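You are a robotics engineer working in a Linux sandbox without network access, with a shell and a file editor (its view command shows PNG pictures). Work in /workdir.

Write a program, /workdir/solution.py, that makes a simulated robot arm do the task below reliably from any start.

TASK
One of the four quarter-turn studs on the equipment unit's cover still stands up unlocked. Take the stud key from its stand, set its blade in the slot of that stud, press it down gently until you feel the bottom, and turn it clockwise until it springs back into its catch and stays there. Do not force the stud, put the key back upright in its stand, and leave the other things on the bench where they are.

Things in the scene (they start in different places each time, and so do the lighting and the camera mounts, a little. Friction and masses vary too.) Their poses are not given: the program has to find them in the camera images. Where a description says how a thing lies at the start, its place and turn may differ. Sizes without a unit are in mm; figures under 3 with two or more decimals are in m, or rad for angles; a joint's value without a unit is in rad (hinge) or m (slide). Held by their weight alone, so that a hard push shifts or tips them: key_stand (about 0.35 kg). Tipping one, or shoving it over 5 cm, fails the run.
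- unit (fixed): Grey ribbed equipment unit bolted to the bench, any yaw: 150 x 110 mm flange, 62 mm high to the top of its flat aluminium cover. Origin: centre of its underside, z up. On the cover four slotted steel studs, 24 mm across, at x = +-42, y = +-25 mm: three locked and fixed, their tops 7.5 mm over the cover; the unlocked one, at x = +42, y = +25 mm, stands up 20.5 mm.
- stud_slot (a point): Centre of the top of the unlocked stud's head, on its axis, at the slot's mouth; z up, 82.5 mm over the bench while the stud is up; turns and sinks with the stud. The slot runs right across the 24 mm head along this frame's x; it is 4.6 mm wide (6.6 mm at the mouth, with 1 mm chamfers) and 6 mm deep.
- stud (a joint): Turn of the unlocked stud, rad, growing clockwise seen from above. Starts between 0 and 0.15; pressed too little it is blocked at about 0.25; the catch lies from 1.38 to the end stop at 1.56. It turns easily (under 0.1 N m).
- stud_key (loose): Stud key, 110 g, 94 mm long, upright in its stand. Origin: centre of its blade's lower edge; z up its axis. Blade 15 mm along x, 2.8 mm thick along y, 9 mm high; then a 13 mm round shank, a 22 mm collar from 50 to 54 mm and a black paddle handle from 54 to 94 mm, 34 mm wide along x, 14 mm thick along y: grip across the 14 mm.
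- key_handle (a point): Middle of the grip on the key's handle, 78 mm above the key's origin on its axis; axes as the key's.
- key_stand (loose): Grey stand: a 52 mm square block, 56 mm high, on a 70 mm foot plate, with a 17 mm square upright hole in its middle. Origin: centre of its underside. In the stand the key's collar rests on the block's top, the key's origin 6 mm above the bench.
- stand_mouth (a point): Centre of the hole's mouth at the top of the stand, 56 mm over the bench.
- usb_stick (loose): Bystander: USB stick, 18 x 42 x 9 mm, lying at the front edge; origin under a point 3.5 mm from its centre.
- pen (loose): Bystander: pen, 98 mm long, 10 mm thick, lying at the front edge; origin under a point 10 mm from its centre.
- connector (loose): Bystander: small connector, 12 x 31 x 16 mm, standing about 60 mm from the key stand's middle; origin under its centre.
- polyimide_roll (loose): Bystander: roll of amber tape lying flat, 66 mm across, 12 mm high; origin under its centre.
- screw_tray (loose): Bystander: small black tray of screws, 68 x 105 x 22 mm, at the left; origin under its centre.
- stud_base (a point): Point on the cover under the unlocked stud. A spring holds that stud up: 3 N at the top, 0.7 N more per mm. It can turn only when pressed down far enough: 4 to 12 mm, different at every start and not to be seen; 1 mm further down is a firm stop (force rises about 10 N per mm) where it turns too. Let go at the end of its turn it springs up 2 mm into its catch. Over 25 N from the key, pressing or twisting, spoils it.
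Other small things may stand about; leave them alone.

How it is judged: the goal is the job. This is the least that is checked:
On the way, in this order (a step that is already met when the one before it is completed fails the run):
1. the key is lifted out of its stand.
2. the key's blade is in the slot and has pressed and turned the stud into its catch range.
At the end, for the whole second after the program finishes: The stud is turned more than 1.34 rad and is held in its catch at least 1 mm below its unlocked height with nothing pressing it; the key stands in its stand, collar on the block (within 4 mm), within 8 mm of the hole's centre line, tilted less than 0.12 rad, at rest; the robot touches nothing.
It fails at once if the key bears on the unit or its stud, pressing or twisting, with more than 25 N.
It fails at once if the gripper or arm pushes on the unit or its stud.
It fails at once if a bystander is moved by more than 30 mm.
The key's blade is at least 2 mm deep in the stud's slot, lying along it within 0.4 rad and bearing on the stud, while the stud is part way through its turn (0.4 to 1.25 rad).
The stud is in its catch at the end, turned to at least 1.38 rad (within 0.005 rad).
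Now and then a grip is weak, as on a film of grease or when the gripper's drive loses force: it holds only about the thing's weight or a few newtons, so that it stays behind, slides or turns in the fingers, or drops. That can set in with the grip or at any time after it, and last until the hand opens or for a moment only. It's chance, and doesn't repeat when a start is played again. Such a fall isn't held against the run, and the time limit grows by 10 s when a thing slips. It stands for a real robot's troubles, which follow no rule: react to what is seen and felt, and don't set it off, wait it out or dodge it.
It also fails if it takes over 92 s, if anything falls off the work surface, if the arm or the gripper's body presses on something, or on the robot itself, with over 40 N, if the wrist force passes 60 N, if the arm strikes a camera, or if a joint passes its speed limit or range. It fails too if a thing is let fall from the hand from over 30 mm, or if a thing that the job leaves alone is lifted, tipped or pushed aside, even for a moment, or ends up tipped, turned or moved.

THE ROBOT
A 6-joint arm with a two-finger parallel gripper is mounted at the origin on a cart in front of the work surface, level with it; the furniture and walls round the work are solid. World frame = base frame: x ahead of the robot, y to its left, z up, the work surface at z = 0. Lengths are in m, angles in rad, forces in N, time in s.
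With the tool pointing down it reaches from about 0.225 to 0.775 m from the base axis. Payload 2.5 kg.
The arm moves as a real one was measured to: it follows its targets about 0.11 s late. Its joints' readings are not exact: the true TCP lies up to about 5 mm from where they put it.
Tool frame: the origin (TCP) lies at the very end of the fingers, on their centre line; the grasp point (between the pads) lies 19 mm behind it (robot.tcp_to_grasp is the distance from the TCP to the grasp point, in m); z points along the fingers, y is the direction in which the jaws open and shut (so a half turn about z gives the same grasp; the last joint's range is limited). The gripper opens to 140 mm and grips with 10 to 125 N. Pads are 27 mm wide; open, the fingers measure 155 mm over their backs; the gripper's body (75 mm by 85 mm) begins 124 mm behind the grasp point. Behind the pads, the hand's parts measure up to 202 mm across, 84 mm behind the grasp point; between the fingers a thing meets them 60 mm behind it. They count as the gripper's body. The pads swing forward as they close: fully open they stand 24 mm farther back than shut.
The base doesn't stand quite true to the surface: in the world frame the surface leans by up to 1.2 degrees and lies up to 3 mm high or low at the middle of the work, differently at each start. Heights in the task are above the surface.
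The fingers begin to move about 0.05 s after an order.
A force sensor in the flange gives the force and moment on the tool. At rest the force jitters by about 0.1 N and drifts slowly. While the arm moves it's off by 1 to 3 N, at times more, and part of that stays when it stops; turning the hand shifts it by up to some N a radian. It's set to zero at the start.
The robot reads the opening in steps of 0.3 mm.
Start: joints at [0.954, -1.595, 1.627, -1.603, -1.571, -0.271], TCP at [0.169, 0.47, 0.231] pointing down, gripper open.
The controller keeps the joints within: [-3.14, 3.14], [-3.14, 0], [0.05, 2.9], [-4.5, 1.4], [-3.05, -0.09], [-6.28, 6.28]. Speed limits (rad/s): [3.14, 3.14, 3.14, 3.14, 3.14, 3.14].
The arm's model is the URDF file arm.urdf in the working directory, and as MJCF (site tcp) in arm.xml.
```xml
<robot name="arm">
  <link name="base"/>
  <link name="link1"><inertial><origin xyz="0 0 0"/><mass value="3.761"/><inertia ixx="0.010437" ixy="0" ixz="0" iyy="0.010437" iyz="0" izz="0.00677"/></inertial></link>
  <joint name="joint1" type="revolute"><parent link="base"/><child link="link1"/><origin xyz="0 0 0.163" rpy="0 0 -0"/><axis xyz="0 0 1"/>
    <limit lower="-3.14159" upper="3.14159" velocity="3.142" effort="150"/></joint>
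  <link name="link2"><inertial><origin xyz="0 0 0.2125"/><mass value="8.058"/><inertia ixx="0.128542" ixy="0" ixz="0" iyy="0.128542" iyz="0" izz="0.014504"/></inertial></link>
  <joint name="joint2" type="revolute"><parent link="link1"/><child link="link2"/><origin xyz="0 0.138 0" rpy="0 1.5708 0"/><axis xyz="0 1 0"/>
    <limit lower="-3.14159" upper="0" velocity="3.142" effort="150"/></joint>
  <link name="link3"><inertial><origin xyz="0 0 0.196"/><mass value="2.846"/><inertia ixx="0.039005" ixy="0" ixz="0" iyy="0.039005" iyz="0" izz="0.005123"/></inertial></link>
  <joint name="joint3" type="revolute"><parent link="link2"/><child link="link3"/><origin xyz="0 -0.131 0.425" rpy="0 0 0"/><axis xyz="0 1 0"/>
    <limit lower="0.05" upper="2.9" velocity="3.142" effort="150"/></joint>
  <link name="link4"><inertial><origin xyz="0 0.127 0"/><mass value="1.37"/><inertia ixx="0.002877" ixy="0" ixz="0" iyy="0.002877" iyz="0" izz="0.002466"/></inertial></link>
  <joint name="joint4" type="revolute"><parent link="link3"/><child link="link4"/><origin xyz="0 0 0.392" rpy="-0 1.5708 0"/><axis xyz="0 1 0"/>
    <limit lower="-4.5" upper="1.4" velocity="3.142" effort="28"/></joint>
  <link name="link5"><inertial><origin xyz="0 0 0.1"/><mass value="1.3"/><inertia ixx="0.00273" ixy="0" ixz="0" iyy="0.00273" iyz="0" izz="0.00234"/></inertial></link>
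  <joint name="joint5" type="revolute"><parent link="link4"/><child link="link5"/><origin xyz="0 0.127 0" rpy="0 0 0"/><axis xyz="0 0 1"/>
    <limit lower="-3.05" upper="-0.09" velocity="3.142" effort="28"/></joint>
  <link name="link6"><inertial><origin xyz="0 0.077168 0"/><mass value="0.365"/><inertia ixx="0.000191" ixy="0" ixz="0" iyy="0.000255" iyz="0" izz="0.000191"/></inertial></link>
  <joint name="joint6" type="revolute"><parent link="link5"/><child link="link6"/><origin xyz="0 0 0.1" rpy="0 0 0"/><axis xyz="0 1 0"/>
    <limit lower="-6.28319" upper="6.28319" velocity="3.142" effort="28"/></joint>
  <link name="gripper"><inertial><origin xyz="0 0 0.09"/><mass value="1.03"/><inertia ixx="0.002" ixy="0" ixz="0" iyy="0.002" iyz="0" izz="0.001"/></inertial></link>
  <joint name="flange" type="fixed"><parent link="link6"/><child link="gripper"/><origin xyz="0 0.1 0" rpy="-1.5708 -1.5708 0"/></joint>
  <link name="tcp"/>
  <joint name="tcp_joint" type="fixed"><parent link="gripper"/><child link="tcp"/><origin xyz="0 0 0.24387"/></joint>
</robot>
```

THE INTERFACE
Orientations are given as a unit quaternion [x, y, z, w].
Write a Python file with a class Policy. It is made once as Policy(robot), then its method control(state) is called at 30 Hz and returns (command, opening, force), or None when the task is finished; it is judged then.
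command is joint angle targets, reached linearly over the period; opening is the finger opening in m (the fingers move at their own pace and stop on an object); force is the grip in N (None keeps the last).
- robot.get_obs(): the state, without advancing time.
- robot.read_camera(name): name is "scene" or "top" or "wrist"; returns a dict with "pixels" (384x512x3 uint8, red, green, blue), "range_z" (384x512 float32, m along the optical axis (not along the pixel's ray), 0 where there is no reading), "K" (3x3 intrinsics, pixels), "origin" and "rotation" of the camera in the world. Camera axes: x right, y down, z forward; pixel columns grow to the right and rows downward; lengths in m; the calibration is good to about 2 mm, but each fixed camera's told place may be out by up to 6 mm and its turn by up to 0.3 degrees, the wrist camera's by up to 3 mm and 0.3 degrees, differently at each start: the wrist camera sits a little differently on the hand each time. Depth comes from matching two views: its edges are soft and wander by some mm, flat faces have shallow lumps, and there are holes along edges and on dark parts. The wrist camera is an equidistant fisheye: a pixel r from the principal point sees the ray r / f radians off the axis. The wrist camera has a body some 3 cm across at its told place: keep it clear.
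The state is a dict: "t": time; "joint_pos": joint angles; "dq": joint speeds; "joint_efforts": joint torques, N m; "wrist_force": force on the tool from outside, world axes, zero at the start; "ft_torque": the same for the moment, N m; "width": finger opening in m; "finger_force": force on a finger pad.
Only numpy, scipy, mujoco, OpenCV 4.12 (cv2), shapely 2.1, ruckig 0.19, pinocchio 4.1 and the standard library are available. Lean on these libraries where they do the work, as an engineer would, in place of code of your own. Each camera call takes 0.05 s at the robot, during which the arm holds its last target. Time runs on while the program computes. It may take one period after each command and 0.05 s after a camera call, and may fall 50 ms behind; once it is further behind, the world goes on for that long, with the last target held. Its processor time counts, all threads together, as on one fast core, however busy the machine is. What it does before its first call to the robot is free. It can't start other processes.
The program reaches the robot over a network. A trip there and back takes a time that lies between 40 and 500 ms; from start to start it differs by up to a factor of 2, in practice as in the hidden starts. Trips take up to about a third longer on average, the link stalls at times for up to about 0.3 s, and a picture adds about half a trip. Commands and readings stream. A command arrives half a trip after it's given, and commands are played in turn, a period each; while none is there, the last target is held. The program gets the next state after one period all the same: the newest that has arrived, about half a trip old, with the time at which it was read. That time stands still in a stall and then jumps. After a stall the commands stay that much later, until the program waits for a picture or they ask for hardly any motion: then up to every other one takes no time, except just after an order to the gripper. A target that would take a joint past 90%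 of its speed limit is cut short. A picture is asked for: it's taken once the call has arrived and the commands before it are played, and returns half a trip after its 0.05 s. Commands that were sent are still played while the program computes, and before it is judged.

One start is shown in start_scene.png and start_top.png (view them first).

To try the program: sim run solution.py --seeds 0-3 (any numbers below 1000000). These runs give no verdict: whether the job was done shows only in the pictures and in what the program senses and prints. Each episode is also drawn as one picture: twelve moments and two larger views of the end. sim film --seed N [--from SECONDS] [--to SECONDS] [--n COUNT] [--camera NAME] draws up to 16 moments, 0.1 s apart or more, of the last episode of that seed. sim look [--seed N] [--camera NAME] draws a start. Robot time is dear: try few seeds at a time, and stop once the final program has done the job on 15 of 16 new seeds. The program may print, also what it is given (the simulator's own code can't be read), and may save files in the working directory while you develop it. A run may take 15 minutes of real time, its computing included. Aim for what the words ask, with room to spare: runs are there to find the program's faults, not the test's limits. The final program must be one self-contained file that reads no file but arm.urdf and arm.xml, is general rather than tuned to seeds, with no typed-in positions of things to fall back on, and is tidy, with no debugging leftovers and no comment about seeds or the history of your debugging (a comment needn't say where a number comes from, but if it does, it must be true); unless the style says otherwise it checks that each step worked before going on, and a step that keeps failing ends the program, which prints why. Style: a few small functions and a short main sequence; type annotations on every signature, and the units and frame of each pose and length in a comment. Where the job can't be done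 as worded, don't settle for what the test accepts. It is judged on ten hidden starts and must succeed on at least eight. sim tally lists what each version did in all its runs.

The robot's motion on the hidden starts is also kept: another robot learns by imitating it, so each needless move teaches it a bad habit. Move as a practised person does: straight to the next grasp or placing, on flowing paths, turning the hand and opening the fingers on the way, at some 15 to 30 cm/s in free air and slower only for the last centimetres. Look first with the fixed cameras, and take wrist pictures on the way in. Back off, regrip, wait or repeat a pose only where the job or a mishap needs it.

View /workdir/start_scene.png

View /workdir/start_top.png

```bash
cd /workdir; ls -la; cat arm.xml; sim --help; nproc; python -V
```

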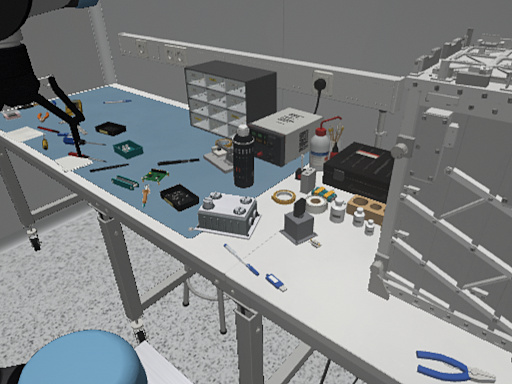

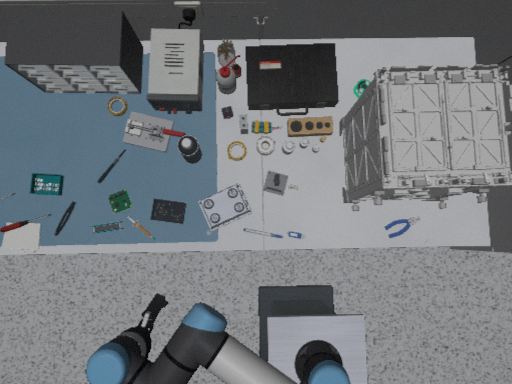

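```text
total 644
drwxr-xr-x  3 agent agent   4096 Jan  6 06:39 .
drwxr-xr-x 23 root  root    4096 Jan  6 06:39 ..
-rw-r--r--  1 agent agent   2854 Jan  1  1970 arm.urdf
-rw-r--r--  1 agent agent   1910 Jan  1  1970 arm.xml
drwxr-xr-x  2 agent agent   4096 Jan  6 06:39 pics
-rw-r--r--  1 agent agent 307425 Jan  1  1970 start_scene.png
-rw-r--r--  1 agent agent 326297 Jan  1  1970 start_top.png
<mujoco model="arm">
  <compiler angle="radian" eulerseq="XYZ"/>
  <worldbody>
    <body name="link1" pos="0 0 0.163" euler="0 0 -0">
      <joint name="joint1" axis="0 0 1" range="-3.14159 3.14159" armature="2.92"/>
      <inertial pos="0 0 0" mass="3.761" fullinertia="0.010437 0.010437 0.00677 0 0 0"/>
      <body name="link2" pos="0 0.138 0" euler="0 1.5708 0">
        <joint name="joint2" axis="0 1 0" range="-3.14159 0" armature="2.93"/>
        <inertial pos="0 0 0.2125" mass="8.058" fullinertia="0.128542 0.128542 0.014504 0 0 0"/>
        <body name="link3" pos="0 -0.131 0.425" euler="0 0 0">
          <joint name="joint3" axis="0 1 0" range="0.05 2.9" armature="2.59"/>
          <inertial pos="0 0 0.196" mass="2.846" fullinertia="0.039005 0.039005 0.005123 0 0 0"/>
          <body name="link4" pos="0 0 0.392" euler="-0 1.5708 0">
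            <joint name="joint4" axis="0 1 0" range="-4.5 1.4" armature="0.304"/>
            <inertial pos="0 0.127 0" mass="1.37" fullinertia="0.002877 0.002877 0.002466 0 0 0"/>
            <body name="link5" pos="0 0.127 0" euler="0 0 0">
              <joint name="joint5" axis="0 0 1" range="-3.05 -0.09" armature="0.299"/>
              <inertial pos="0 0 0.1" mass="1.3" fullinertia="0.00273 0.00273 0.00234 0 0 0"/>
              <body name="link6" pos="0 0 0.1" euler="0 0 0">
                <joint name="joint6" axis="0 1 0" range="-6.28319 6.28319" armature="0.292"/>
                <inertial pos="0 0.077168 0" mass="0.365" fullinertia="0.000191 0.000255 0.000191 0 0 0"/>
                <body name="gripper" pos="0 0.1 0" euler="-1.5708 -1.5708 0">
                  <inertial pos="0 0 0.090" mass="1.03" diaginertia="0.002 0.002 0.001"/>
                  <site name="tcp" pos="0 0 0.24387"/>
                </body>
              </body>
            </body>
          </body>
        </body>
      </body>
    </body>
  </worldbody>
</mujoco>usage: sim [-h] {run,look,film,tally} ...

positional arguments:
  {run,look,film,tally}

options:
  -h, --help            show this help message and exit
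4
Python 3.13.15
```

```bash
cd /workdir; sim run --help; sim look --help; sim film --help; ls pics; mkdir -p dev data
cat > dev/cap.py <<'E'
import numpy as np, pickle, time, os
class Policy:
    def __init__(s, robot):
        s.r=robot
        print([a for a in dir(robot) if not a.startswith('_')], robot.tcp_to_grasp)
        print(os.getcwd(), __file__)
    def control(s, st):
        d={}
        print(st)
        for n in ['top','scene','wrist']:
            d[n]=s.r.read_camera(n)
            print(n,{k:v for k,v in d[n].items() if k not in('pixels','range_z')}, s.r.get_obs()['t'])
        d['st']=st
        pickle.dump(d,open('/workdir/data/cap_%d.pkl'%(time.time()*1000),'wb'))
        return None
E
sim run dev/cap.py --seeds 0-5; ls data pics
```

```text
usage: sim run [-h] [--seeds SEEDS] [--film] program

positional arguments:
  program

options:
  -h, --help     show this help message and exit
  --seeds SEEDS
  --film
usage: sim look [-h] [--seed SEED] [--camera CAMERA]

options:
  -h, --help       show this help message and exit
  --seed SEED
  --camera CAMERA
usage: sim film [-h] [--seed SEED] [--from START] [--to STOP] [--n N]
                [--camera CAMERA]

options:
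  -h, --help       show this help message and exit
  --seed SEED
  --from START
  --to STOP
  --n N
  --camera CAMERA
seed 0: ran (2.43 s)
  peaks (forces smoothed over 0.04 s; joint_speed as a share of its limit): {'wrist_N': 0.02, 'joint_speed': 0.0}
  printed:
    ['MotionError', 'get_obs', 'read_camera', 'tcp_to_grasp'] 0.0188
    /workdir /workdir/dev/cap.py
    {'t': 0.0, 'joint_pos': array([ 0.9537  , -1.5945  ,  1.627212, -1.6035  , -1.5708  , -0.271308]), 'dq': array([ 7.90494243e-05, -2.09236490e-04, -4.17603145e-04, -4.75728510e-04,
           -5.51992584e-04, -2.71955978e-04]), 'joint_efforts': array([-1.68439845e-02, -2.31418440e+01, -2.36777440e+01, -2.61877777e+00,
           -1.62781264e-02,  1.67510240e-03]), 'wrist_force': array([0., 0., 0.]), 'ft_torque': array([-5.8513321e-05, -8.2330112e-04,  4.9802341e-04]), 'finger_force': 0.0, 'width': 0.139968}
    top {'K': array([[423.81284948,   0.        , 257.89815063],
           [  0.        , 423.81284948, 187.67773902],
           [  0.        ,   0.        ,   1.        ]]), 'origin': array([0.43971115, 0.20589013, 1.39089826]), 'rotation': array([ 0.70719529, -0.70560367,  0.02807852, -0.03478318])} 0.25
    scene {'K': array([[380.9176326 ,   0.        , 259.75460697],
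           [  0.        , 380.9176326 , 196.02793757],
           [  0.        ,   0.        ,   1.        ]]), 'origin': array([-0.04310512, -0.32115756,  0.56178592]), 'rotation': array([ 0.79017565, -0.37653308,  0.18867682, -0.44524863])} 0.6417
    wrist {'K': array([[343.04292576,   0.        , 255.29794023],
           [  0.        , 343.04292576, 195.22014646],
           [  0.        ,   0.        ,   1.        ]]), 'origin': array([0.1903369 , 0.54852473, 0.45388378]), 'rotation': array([ 0.97797672, -0.17063055, -0.02062807,  0.11841131])} 1.0
seed 1: ran (2.24 s)
  peaks (forces smoothed over 0.04 s; joint_speed as a share of its limit): {'wrist_N': 0.02, 'joint_speed': 0.0}
  printed:
    ['MotionError', 'get_obs', 'read_camera', 'tcp_to_grasp'] 0.0188
    /workdir /workdir/dev/cap.py
    {'t': 0.0, 'joint_pos': array([ 0.9537  , -1.5945  ,  1.6272  , -1.6035  , -1.5708  , -0.271296]), 'dq': array([-1.04594938e-04, -1.85971034e-05, -9.49497420e-04,  5.59561294e-04,
            1.48374293e-04,  9.27142378e-04]), 'joint_efforts': array([-4.72789801e-01, -2.23130526e+01, -2.37247994e+01, -2.65514239e+00,
           -2.30468510e-02,  4.10158748e-03]), 'wrist_force': array([0., 0., 0.]), 'ft_torque': array([0.00954253, 0.00636132, 0.00359573]), 'finger_force': 0.0, 'width': 0.139968}
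    top {'K': array([[423.81284948,   0.        , 257.89815063],
           [  0.        , 423.81284948, 187.67773902],
           [  0.        ,   0.        ,   1.        ]]), 'origin': array([0.46193046, 0.21219839, 1.38503008]), 'rotation': array([-0.70014395,  0.71358657, -0.01958551,  0.01445924])} 0.225
    scene {'K': array([[380.9176326 ,   0.        , 259.75460697],
           [  0.        , 380.9176326 , 196.02793757],
           [  0.        ,   0.        ,   1.        ]]), 'origin': array([-0.01765065, -0.29586194,  0.57720162]), 'rotation': array([ 0.79714826, -0.37034264,  0.19384705, -0.4356883 ])} 0.5167
    wrist {'K': array([[343.04292576,   0.        , 255.29794023],
           [  0.        , 343.04292576, 195.22014646],
           [  0.        ,   0.        ,   1.        ]]), 'origin': array([0.19033365, 0.54852628, 0.45388538]), 'rotation': array([ 0.97797674, -0.17063051, -0.02062808,  0.11841118])} 0.85
seed 2: ran (2.19 s)
  peaks (forces smoothed over 0.04 s; joint_speed as a share of its limit): {'wrist_N': 0.02, 'joint_speed': 0.0}
  printed:
    ['MotionError', 'get_obs', 'read_camera', 'tcp_to_grasp'] 0.0188
    /workdir /workdir/dev/cap.py
    {'t': 0.0, 'joint_pos': array([ 0.953712, -1.5945  ,  1.6272  , -1.6035  , -1.5708  , -0.271296]), 'dq': array([ 1.44265750e-05, -7.45910767e-05,  2.72552813e-04, -3.19800086e-04,
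            4.34128071e-04, -4.00956691e-04]), 'joint_efforts': array([ 8.75401376e-02, -2.33443588e+01, -2.36654335e+01, -2.61019793e+00,
           -1.33256484e-02, -3.11231741e-03]), 'wrist_force': array([0., 0., 0.]), 'ft_torque': array([-0.00014649,  0.00138632,  0.00104542]), 'finger_force': 0.0, 'width': 0.139968}
    top {'K': array([[423.81284948,   0.        , 257.89815063],
           [  0.        , 423.81284948, 187.67773902],
           [  0.        ,   0.        ,   1.        ]]), 'origin': array([0.4203091 , 0.18356557, 1.411293  ]), 'rotation': array([-0.69562364,  0.71695354, -0.02529559,  0.03801966])} 0.25
    scene {'K': array([[380.9176326 ,   0.        , 259.75460697],
           [  0.        , 380.9176326 , 196.02793757],
           [  0.        ,   0.        ,   1.        ]]), 'origin': array([-0.0499665 , -0.3230565 ,  0.56335693]), 'rotation': array([ 0.79567684, -0.36576843,  0.19859527, -0.44008152])} 0.5417
    wrist {'K': array([[343.04292576,   0.        , 255.29794023],
           [  0.        , 343.04292576, 195.22014646],
           [  0.        ,   0.        ,   1.        ]]), 'origin': array([0.19032607, 0.54852555, 0.45388589]), 'rotation': array([ 0.97797675, -0.17063045, -0.02062804,  0.11841116])} 0.8167
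seed 3: ran (2.17 s)
  peaks (forces smoothed over 0.04 s; joint_speed as a share of its limit): {'wrist_N': 0.04, 'joint_speed': 0.0}
  printed:
    ['MotionError', 'get_obs', 'read_camera', 'tcp_to_grasp'] 0.0188
    /workdir /workdir/dev/cap.py
    {'t': 0.0, 'joint_pos': array([ 0.9537  , -1.5945  ,  1.6272  , -1.6035  , -1.570788, -0.271296]), 'dq': array([-6.98814034e-04,  7.65047634e-05, -7.06375368e-04,  1.91754371e-03,
           -1.20871944e-03,  3.89339274e-06]), 'joint_efforts': array([ 5.47032794e-01, -2.34746086e+01, -2.36548939e+01, -2.59904803e+00,
            2.35191788e-02, -6.03564412e-04]), 'wrist_force': array([0., 0., 0.]), 'ft_torque': array([-0.0075123 ,  0.00117663,  0.00572682]), 'finger_force': 0.0, 'width': 0.139968}
    top {'K': array([[423.81284948,   0.        , 257.89815063],
           [  0.        , 423.81284948, 187.67773902],
           [  0.        ,   0.        ,   1.        ]]), 'origin': array([0.41263204, 0.19464121, 1.40260697]), 'rotation': array([-0.70181245,  0.71085676, -0.02945017,  0.03570211])} 0.2083
    scene {'K': array([[380.9176326 ,   0.        , 259.75460697],
           [  0.        , 380.9176326 , 196.02793757],
           [  0.        ,   0.        ,   1.        ]]), 'origin': array([-0.04969532, -0.30676996,  0.56053847]), 'rotation': array([ 0.80189788, -0.34151171,  0.20899289, -0.44345407])} 0.4917
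    wrist {'K': array([[343.04292576,   0.        , 255.29794023],
           [  0.        , 343.04292576, 195.22014646],
           [  0.        ,   0.        ,   1.        ]]), 'origin': array([0.19033397, 0.54852571, 0.45388491]), 'rotation': array([ 0.97797672, -0.17063061, -0.02062807,  0.11841122])} 0.7833
seed 4: ran (2.21 s)
  peaks (forces smoothed over 0.04 s; joint_speed as a share of its limit): {'wrist_N': 0.02, 'joint_speed': 0.0}
  printed:
    ['MotionError', 'get_obs', 'read_camera', 'tcp_to_grasp'] 0.0188
    /workdir /workdir/dev/cap.py
    {'t': 0.0, 'joint_pos': array([ 0.9537  , -1.5945  ,  1.6272  , -1.6035  , -1.5708  , -0.271296]), 'dq': array([-3.90300427e-05,  3.50941707e-04, -6.14239942e-04, -9.74870252e-05,
           -3.88721376e-04,  5.21762170e-05]), 'joint_efforts': array([-3.38539895e-01, -2.23578614e+01, -2.37282518e+01, -2.65302664e+00,
           -2.09983182e-02, -2.38286370e-03]), 'wrist_force': array([0., 0., 0.]), 'ft_torque': array([ 0.00133262, -0.00249245,  0.01166344]), 'finger_force': 0.0, 'width': 0.139968}
    top {'K': array([[423.81284948,   0.        , 257.89815063],
           [  0.        , 423.81284948, 187.67773902],
           [  0.        ,   0.        ,   1.        ]]), 'origin': array([0.45712393, 0.21475572, 1.38420381]), 'rotation': array([-0.69514892,  0.71770916, -0.03209462,  0.02512909])} 0.225
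    scene {'K': array([[380.9176326 ,   0.        , 259.75460697],
           [  0.        , 380.9176326 , 196.02793757],
           [  0.        ,   0.        ,   1.        ]]), 'origin': array([-0.0254433 , -0.28993374,  0.6002481 ]), 'rotation': array([ 0.80451279, -0.3735811 ,  0.19402641, -0.41898698])} 0.5333
    wrist {'K': array([[343.04292576,   0.        , 255.29794023],
           [  0.        , 343.04292576, 195.22014646],
           [  0.        ,   0.        ,   1.        ]]), 'origin': array([0.19033465, 0.54852677, 0.45388558]), 'rotation': array([ 0.97797672, -0.17063053, -0.0206281 ,  0.11841127])} 0.8167
seed 5: ran (2.1 s)
  peaks (forces smoothed over 0.04 s; joint_speed as a share of its limit): {'wrist_N': 0.02, 'joint_speed': 0.0}
  printed:
    ['MotionError', 'get_obs', 'read_camera', 'tcp_to_grasp'] 0.0188
    /workdir /workdir/dev/cap.py
    {'t': 0.0, 'joint_pos': array([ 0.9537  , -1.5945  ,  1.6272  , -1.603512, -1.5708  , -0.271308]), 'dq': array([ 1.66092984e-04,  5.57798642e-04, -2.30491454e-04, -7.91393011e-04,
            5.02184857e-05,  2.52425341e-04]), 'joint_efforts': array([-1.74759852e-02, -2.33719715e+01, -2.36678244e+01, -2.60544006e+00,
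           -2.75874051e-02,  1.99057323e-03]), 'wrist_force': array([0., 0., 0.]), 'ft_torque': array([-0.01122479, -0.00394788, -0.00095763]), 'finger_force': 0.0, 'width': 0.139968}
    top {'K': array([[423.81284948,   0.        , 257.89815063],
           [  0.        , 423.81284948, 187.67773902],
           [  0.        ,   0.        ,   1.        ]]), 'origin': array([0.41480548, 0.18519539, 1.41060146]), 'rotation': array([-0.69877592,  0.7136156 , -0.02976264,  0.03973881])} 0.1167
    scene {'K': array([[380.9176326 ,   0.        , 259.75460697],
           [  0.        , 380.9176326 , 196.02793757],
           [  0.        ,   0.        ,   1.        ]]), 'origin': array([-0.03808386, -0.29650493,  0.55802975]), 'rotation': array([ 0.78197635, -0.37586429,  0.20214958, -0.45428467])} 0.5167
    wrist {'K': array([[343.04292576,   0.        , 255.29794023],
           [  0.        , 343.04292576, 195.22014646],
           [  0.        ,   0.        ,   1.        ]]), 'origin': array([0.19032815, 0.54852462, 0.45388486]), 'rotation': array([ 0.97797671, -0.17063059, -0.02062807,  0.11841132])} 0.725
6 run
data:
cap_1799217599808.pkl
cap_1799217599946.pkl
cap_1799217600208.pkl
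cap_1799217600769.pkl
cap_1799217608589.pkl
cap_1799217608629.pkl

pics:
```

```bash
cd /workdir; ls pics; cat > dev/v1.py <<'E'
import numpy as np, pickle, glob, cv2
from scipy.spatial.transform import Rotation as R
def cloud(c):
    K=c['K'];v,u=np.mgrid[:384,:512];z=c['range_z']
    p=np.stack([(u-K[0,2])/K[0,0]*z,(v-K[1,2])/K[1,1]*z,z],-1)
    return p@R.from_quat(c['rotation']).as_matrix().T+c['origin']
rows=[];rows2=[]
for f in sorted(glob.glob('data/cap_*')):
    d=pickle.load(open(f,'rb'))
    c=d['top'];P=cloud(c)
    im=c['pixels'][120:260,170:350,::-1]
    h=cv2.applyColorMap(np.clip((P[120:260,170:350,2]+.01)/.12*255,0,255).astype('u1'),cv2.COLORMAP_TURBO);h[c['range_z'][120:260,170:350]==0]=0
    c=d['scene'];P=cloud(c)
    im2=c['pixels'][150:290,175:355,::-1]
    h2=cv2.applyColorMap(np.clip((P[150:290,175:355,2]+.01)/.12*255,0,255).astype('u1'),cv2.COLORMAP_TURBO);h2[c['range_z'][150:290,175:355]==0]=0
    rows.append(cv2.resize(np.hstack([im,h,im2,h2]),None,fx=2.5,fy=2.5,interpolation=cv2.INTER_NEAREST))
cv2.imwrite('pics/a.png',np.vstack(rows[:3]));cv2.imwrite('pics/b.png',np.vstack(rows[3:]))
cv2.imwrite('pics/c.png',cv2.resize(d['wrist']['pixels'][...,::-1],None,fx=2,fy=2))
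E
python dev/v1.py
```

View /workdir/pics/a.png

View /workdir/pics/b.png

View /workdir/pics/c.png

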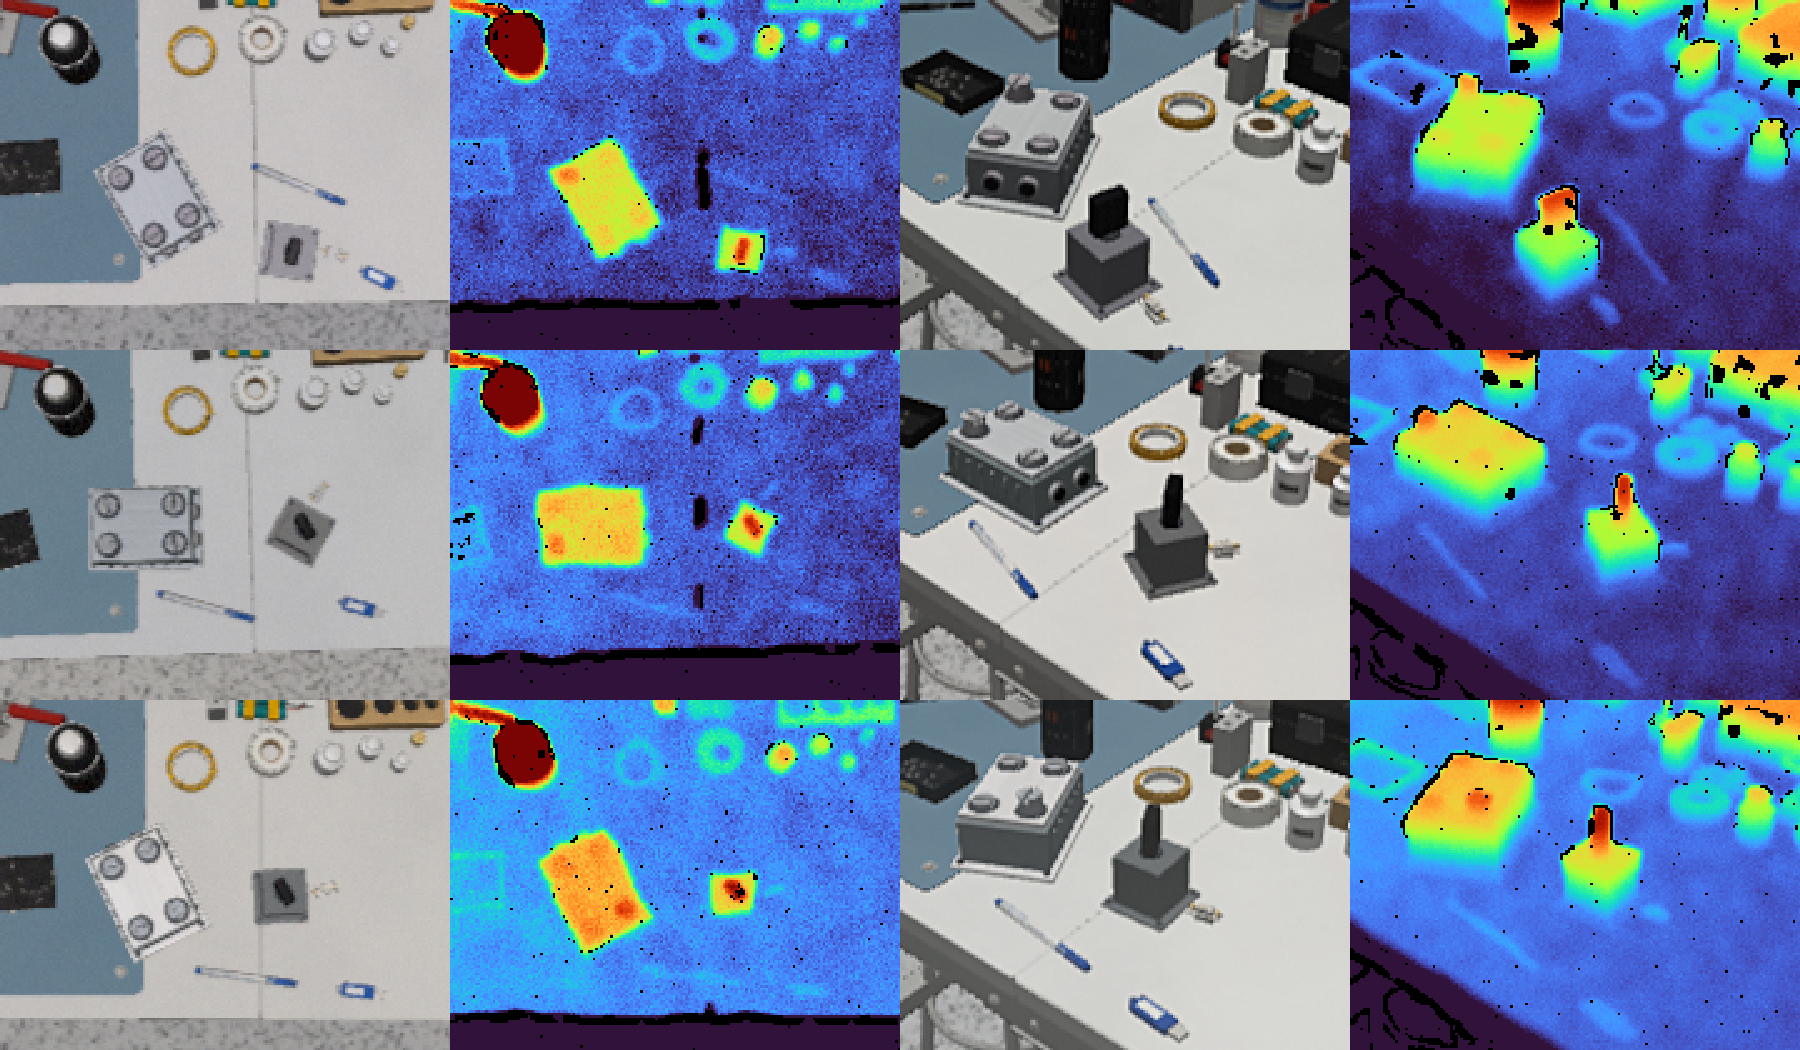

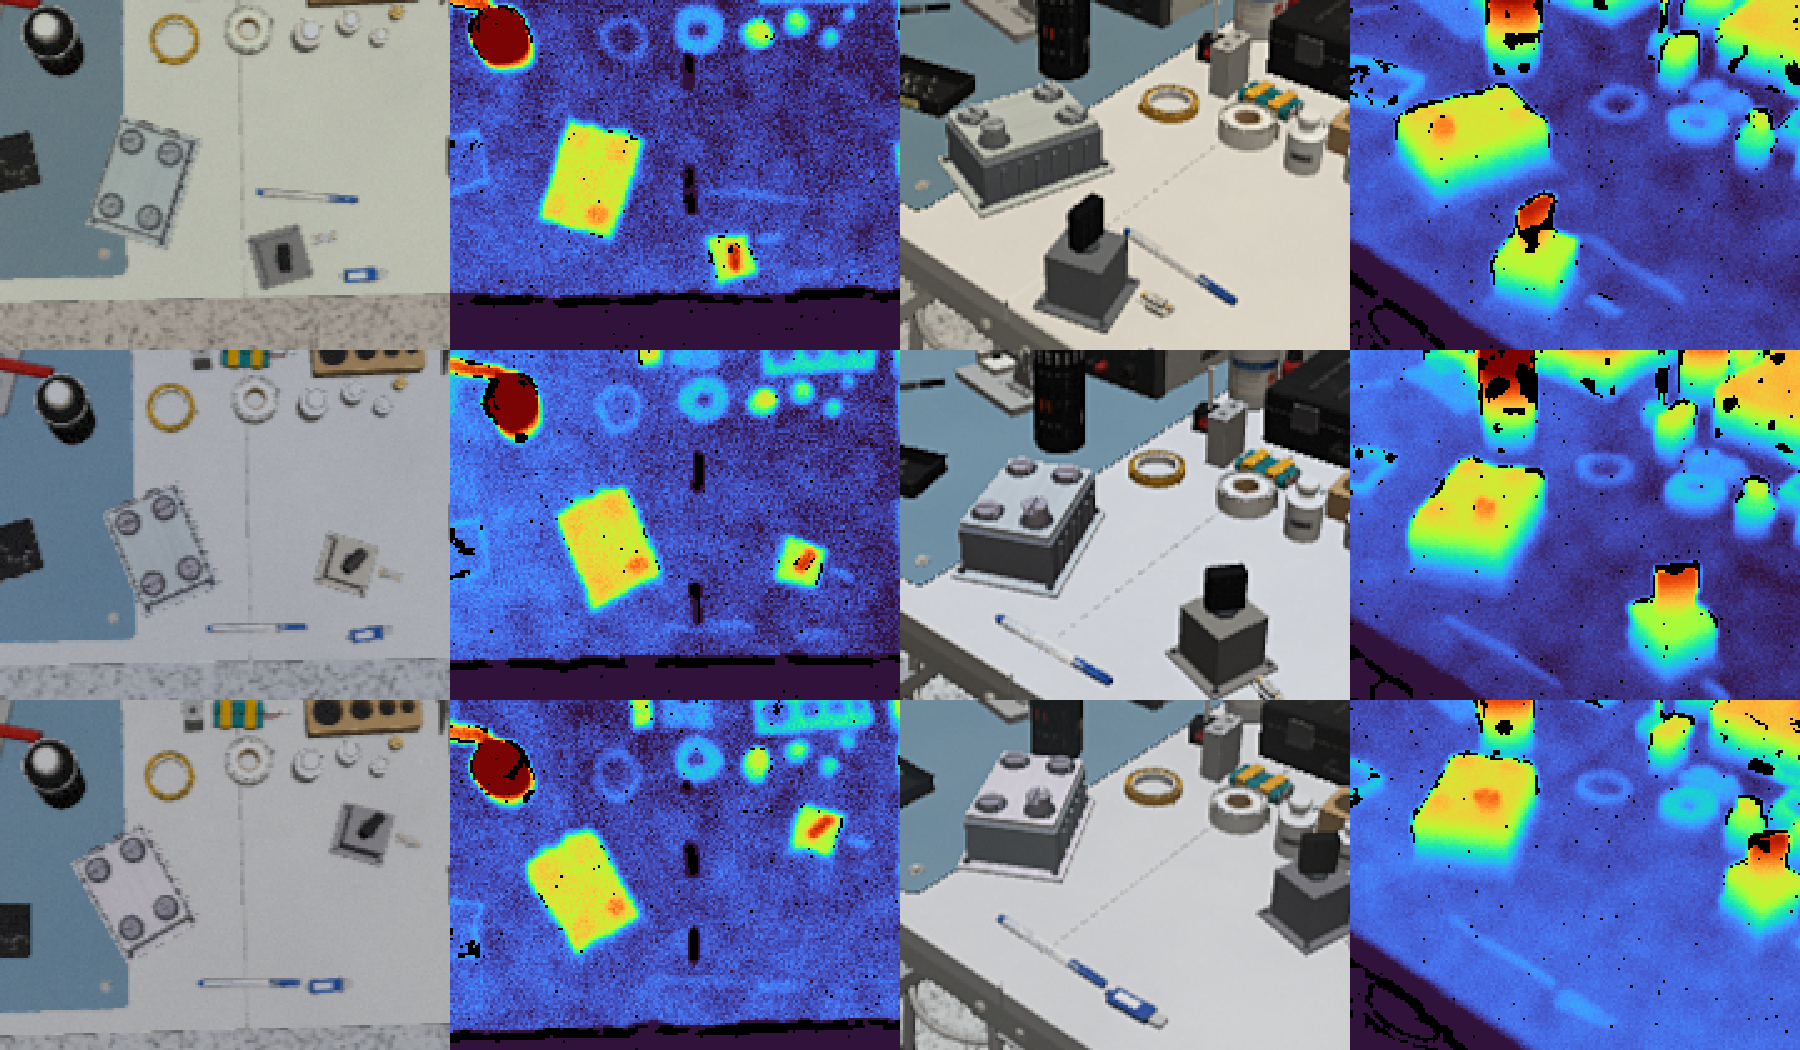

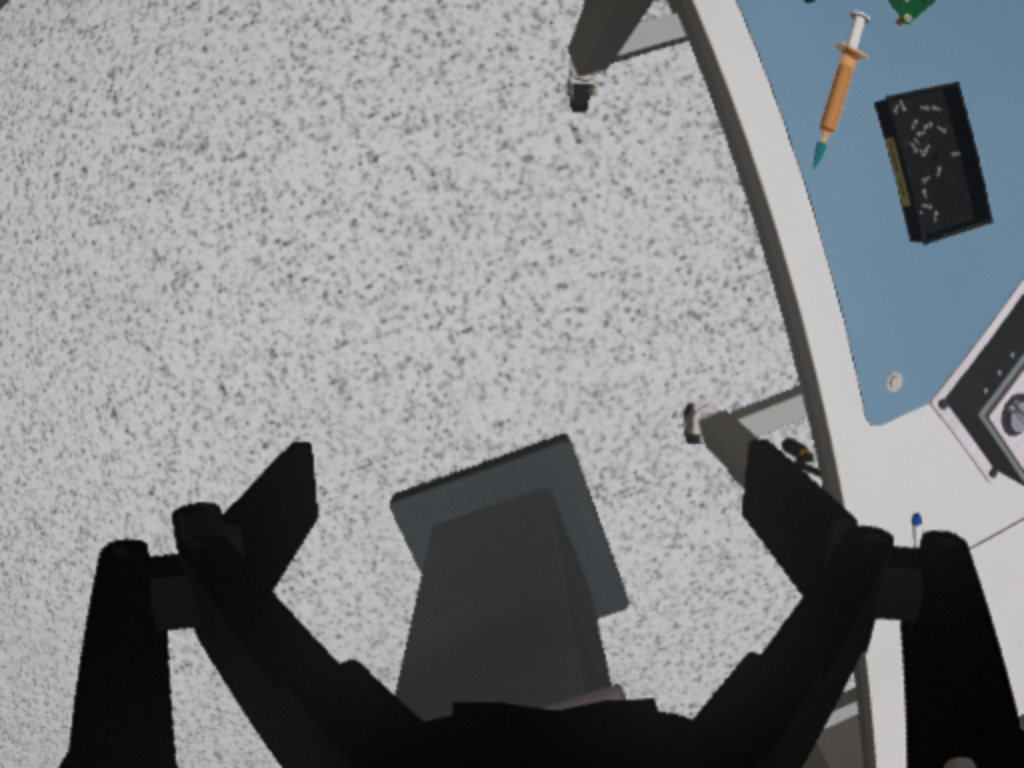

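```bash
cd /workdir; cat > dev/v2.py <<'E'
import numpy as np, pickle, glob, cv2, time, mujoco
from scipy.spatial.transform import Rotation as R
from scipy import ndimage
np.set_printoptions(precision=4,suppress=True)
def cloud(c):
    K=c['K'];v,u=np.mgrid[:384,:512];z=c['range_z']
    p=np.stack([(u-K[0,2])/K[0,0]*z,(v-K[1,2])/K[1,1]*z,z],-1)
    return p@R.from_quat(c['rotation']).as_matrix().T+c['origin']
for f in sorted(glob.glob('data/cap_*')):
    d=pickle.load(open(f,'rb'))
    for cam in ['top','scene']:
        c=d[cam];P=cloud(c); ok=c['range_z']>0
        r=np.hypot(P[...,0],P[...,1])
        Q=P[ok&(r<.8)&(abs(P[...,2])<.03)&(P[...,0]>.3)]
        A=np.c_[Q[:,:2],np.ones(len(Q))]; co=np.array([0,0,np.median(Q[:,2])])
        for tol in [.02,.01,.006,.004,.004]:
            m=abs(A@co-Q[:,2])<tol; co=np.linalg.lstsq(A[m],Q[m,2],rcond=None)[0]
        print(cam,co,'z mid',co@[.47,.17,1],m.mean(),np.std((A@co-Q[:,2])[m]))
        if cam=='scene':continue
        H=P[...,2]-P[...,0]*co[0]-P[...,1]*co[1]-co[2]
        lab,n=ndimage.label(ndimage.binary_opening(ndimage.binary_closing(ok&(H>.045)&(r<.8))))
        for i in range(1,n+1):
            m=(lab==i)&ok&(H>.045)
            if m.sum()<100: continue
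            ce,sz,a=cv2.minAreaRect(P[m][:,:2].astype('f4'))
            print('   ',m.sum(),np.array(ce),np.array(sz),round(a),np.percentile(H[m],[25,50,75,98]))
m=mujoco.MjModel.from_xml_path('arm.xml');D=mujoco.MjData(m);D.qpos[:]=d['st']['joint_pos'];mujoco.mj_kinematics(m,D)
Rt=D.site_xmat[0].reshape(3,3);print(Rt,D.site_xpos)
print(Rt.T@(d['wrist']['origin']-D.site_xpos[0]),Rt.T@R.from_quat(d['wrist']['rotation']).as_matrix())
c=d['top'];P=cloud(c);img=np.zeros((400,700),'f4')
for cam in ['top','scene']:
    Q=cloud(d[cam])[d[cam]['range_z']>0]
    i=((1.0-Q[:,0])/.0025).astype(int);j=((1-Q[:,1])/.0025).astype(int);k=(i>=0)&(i<400)&(j>=0)&(j<700)
    np.maximum.at(img,(i[k],j[k]),Q[k,2])
o=cv2.resize(cv2.applyColorMap(np.clip(img/.7*255,0,255).astype('u1'),cv2.COLORMAP_TURBO),None,fx=2,fy=2)
for x in np.arange(0,1,.1): cv2.putText(o,'%.1f'%x,(0,int((1-x)*800)),0,.5,(255,255,255))
for x in np.arange(-.7,1,.1): cv2.putText(o,'%.1f'%x,(int((1-x)*800),15),0,.5,(255,255,255))
cv2.imwrite('pics/a.png',o)
E
python dev/v2.py
```

View /workdir/pics/a.png

```text
top [ 0.0173  0.0053 -0.0099] z mid -0.0008788526241711257 0.6535447096544353 0.0021317774697299187
    17319 [ 0.6413 -0.2811] [0.3084 0.355 ] 1 [0.4212 0.4469 0.4497 0.4609]
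    382 [0.6762 0.3849] [0.0431 0.0629] 29 [0.1283 0.1594 0.1799 0.1945]
    1098 [0.5028 0.29  ] [0.1284 0.0928] 28 [0.0575 0.0604 0.0633 0.0757]
    212 [0.4346 0.1172] [0.0504 0.0454] 83 [0.0535 0.0575 0.0741 0.0987]
    9453 [0.1187 0.4287] [0.3088 0.6225] 2 [0.6048 0.6151 0.6198 0.6373]
    1795 [ 0.0212 -0.0064] [0.1101 0.1685] 6 [0.1285 0.2178 0.2359 0.2438]
scene [ 0.0211  0.0039 -0.017 ] z mid -0.006451491467960388 0.7635757247512899 0.0015552439177699243
top [ 0.0058  0.0188 -0.0031] z mid 0.0027798599301788094 0.6519820575471355 0.0021447870247983157
    16959 [ 0.642  -0.2796] [0.3677 0.3007] 90 [0.4103 0.4465 0.4493 0.4605]
    339 [0.6814 0.3894] [0.0304 0.0614] 32 [0.1082 0.1566 0.1716 0.1936]
    1152 [0.5386 0.3109] [0.133  0.0969] 88 [0.0568 0.06   0.0631 0.071 ]
    200 [0.5306 0.1048] [0.0445 0.0479] 61 [0.0527 0.0581 0.0725 0.0983]
    161 [0.2368 0.4724] [0.0367 0.0957] 27 [0.3131 0.3423 0.3587 0.3763]
    8955 [0.1354 0.3897] [0.5653 0.2964] 89 [0.5968 0.6072 0.6121 0.6279]
    1855 [0.0253 0.0159] [0.0973 0.1439] 12 [0.1241 0.2124 0.2292 0.2359]
scene [ 0.0063  0.0195 -0.0072] z mid -0.0009151425523112296 0.7446087657972573 0.0015817195622558325
top [-0.0015  0.0137  0.0101] z mid 0.011694973385237893 0.6778415778023468 0.0021139794846901424
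    16906 [ 0.6439 -0.285 ] [0.3052 0.3816] 1 [0.3881 0.4443 0.4473 0.459 ]
    335 [0.68   0.3877] [0.034  0.0592] 31 [0.1249 0.1567 0.1723 0.1934]
    1138 [0.5353 0.3156] [0.1323 0.0931] 25 [0.0572 0.0602 0.063  0.0737]
    182 [0.5297 0.1407] [0.0422 0.0494] 6 [0.0514 0.0551 0.0667 0.0944]
    7731 [0.1685 0.4391] [0.1944 0.5234] 15 [0.5847 0.598  0.6034 0.621 ]
    1260 [0.0334 0.0117] [0.0748 0.1303] 15 [0.0906 0.172  0.2139 0.2234]
scene [-0.0034  0.0172  0.0055] z mid 0.006797022848942738 0.7660685591858597 0.001564231773665196
top [-0.0163  0.0048  0.0065] z mid -0.00029585272304415156 0.656536955542465 0.0021209988093505118
    17671 [ 0.641  -0.3279] [0.3071 0.4784] 0 [0.4088 0.4465 0.4492 0.4603]
    353 [0.6743 0.398 ] [0.0337 0.0629] 30 [0.1212 0.1579 0.1729 0.1944]
    1151 [0.5177 0.3036] [0.0953 0.1284] 73 [0.0576 0.0602 0.0637 0.0758]
    191 [0.4177 0.1278] [0.0505 0.0431] 14 [0.0537 0.0582 0.0734 0.0994]
    8031 [0.1272 0.3975] [0.5763 0.3059] 86 [0.5857 0.6001 0.6054 0.6241]
    1785 [0.0083 0.0293] [0.0943 0.1629] 15 [0.1415 0.2017 0.2152 0.2227]
scene [-0.0152  0.0036  0.006 ] z mid -0.0005757083936509541 0.7548192283842442 0.0015664931293252996
top [ 0.0007  0.0191 -0.0034] z mid 0.00015825438101933894 0.6488215004311584 0.0021407198041629625
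    17214 [ 0.6377 -0.3224] [0.445 0.307] 90 [0.4023 0.4452 0.448  0.4594]
    320 [0.6789 0.3894] [0.0339 0.062 ] 31 [0.1245 0.1558 0.1744 0.1936]
    1107 [0.5194 0.2837] [0.1299 0.0954] 22 [0.0568 0.06   0.0632 0.075 ]
    206 [0.4916 0.0368] [0.0478 0.0498] 75 [0.0525 0.0565 0.0701 0.0967]
    8820 [0.1396 0.339 ] [0.5169 0.2787] 67 [0.5931 0.6041 0.6092 0.6248]
    1633 [0.0212 0.0135] [0.0916 0.1489] 8 [0.1172 0.2031 0.2265 0.234 ]
scene [-0.0016  0.0161 -0.0046] z mid -0.0026496982351375668 0.7465285252960172 0.0015409313453842851
top [-0.0105  0.      0.0062] z mid 0.0012657270156371126 0.6642441860465116 0.002111671393574413
    17833 [ 0.6386 -0.2834] [0.3838 0.3099] 90 [0.408  0.4454 0.4482 0.4601]
    307 [0.6739 0.3954] [0.0371 0.06  ] 30 [0.1244 0.1582 0.1736 0.1905]
    233 [0.6112 0.0129] [0.0508 0.0509] 75 [0.0519 0.0568 0.073  0.0962]
    1154 [0.5443 0.3151] [0.1282 0.0976] 28 [0.0572 0.0603 0.0631 0.0743]
    1829 [0.1722 0.4996] [0.0983 0.2023] 33 [0.4481 0.5401 0.5995 0.6226]
    3642 [0.1533 0.2853] [0.2606 0.2147] 71 [0.5914 0.599  0.6027 0.6057]
    1131 [0.0244 0.0128] [0.0747 0.1334] 12 [0.0883 0.1595 0.204  0.2164]
scene [-0.014  -0.0037  0.0119] z mid 0.004736640665174064 0.7778283328426518 0.001580017182581616
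[[ 0.3389  0.9408  0.    ]
 [ 0.9408 -0.3389 -0.    ]
 [-0.      0.     -1.    ]] [[0.1695 0.4704 0.2312]]
[ 0.0806 -0.0068 -0.2227] [[ 0.0003 -0.9711 -0.2386]
 [ 1.      0.0003  0.0001]
 [-0.0001 -0.2386  0.9711]]
```

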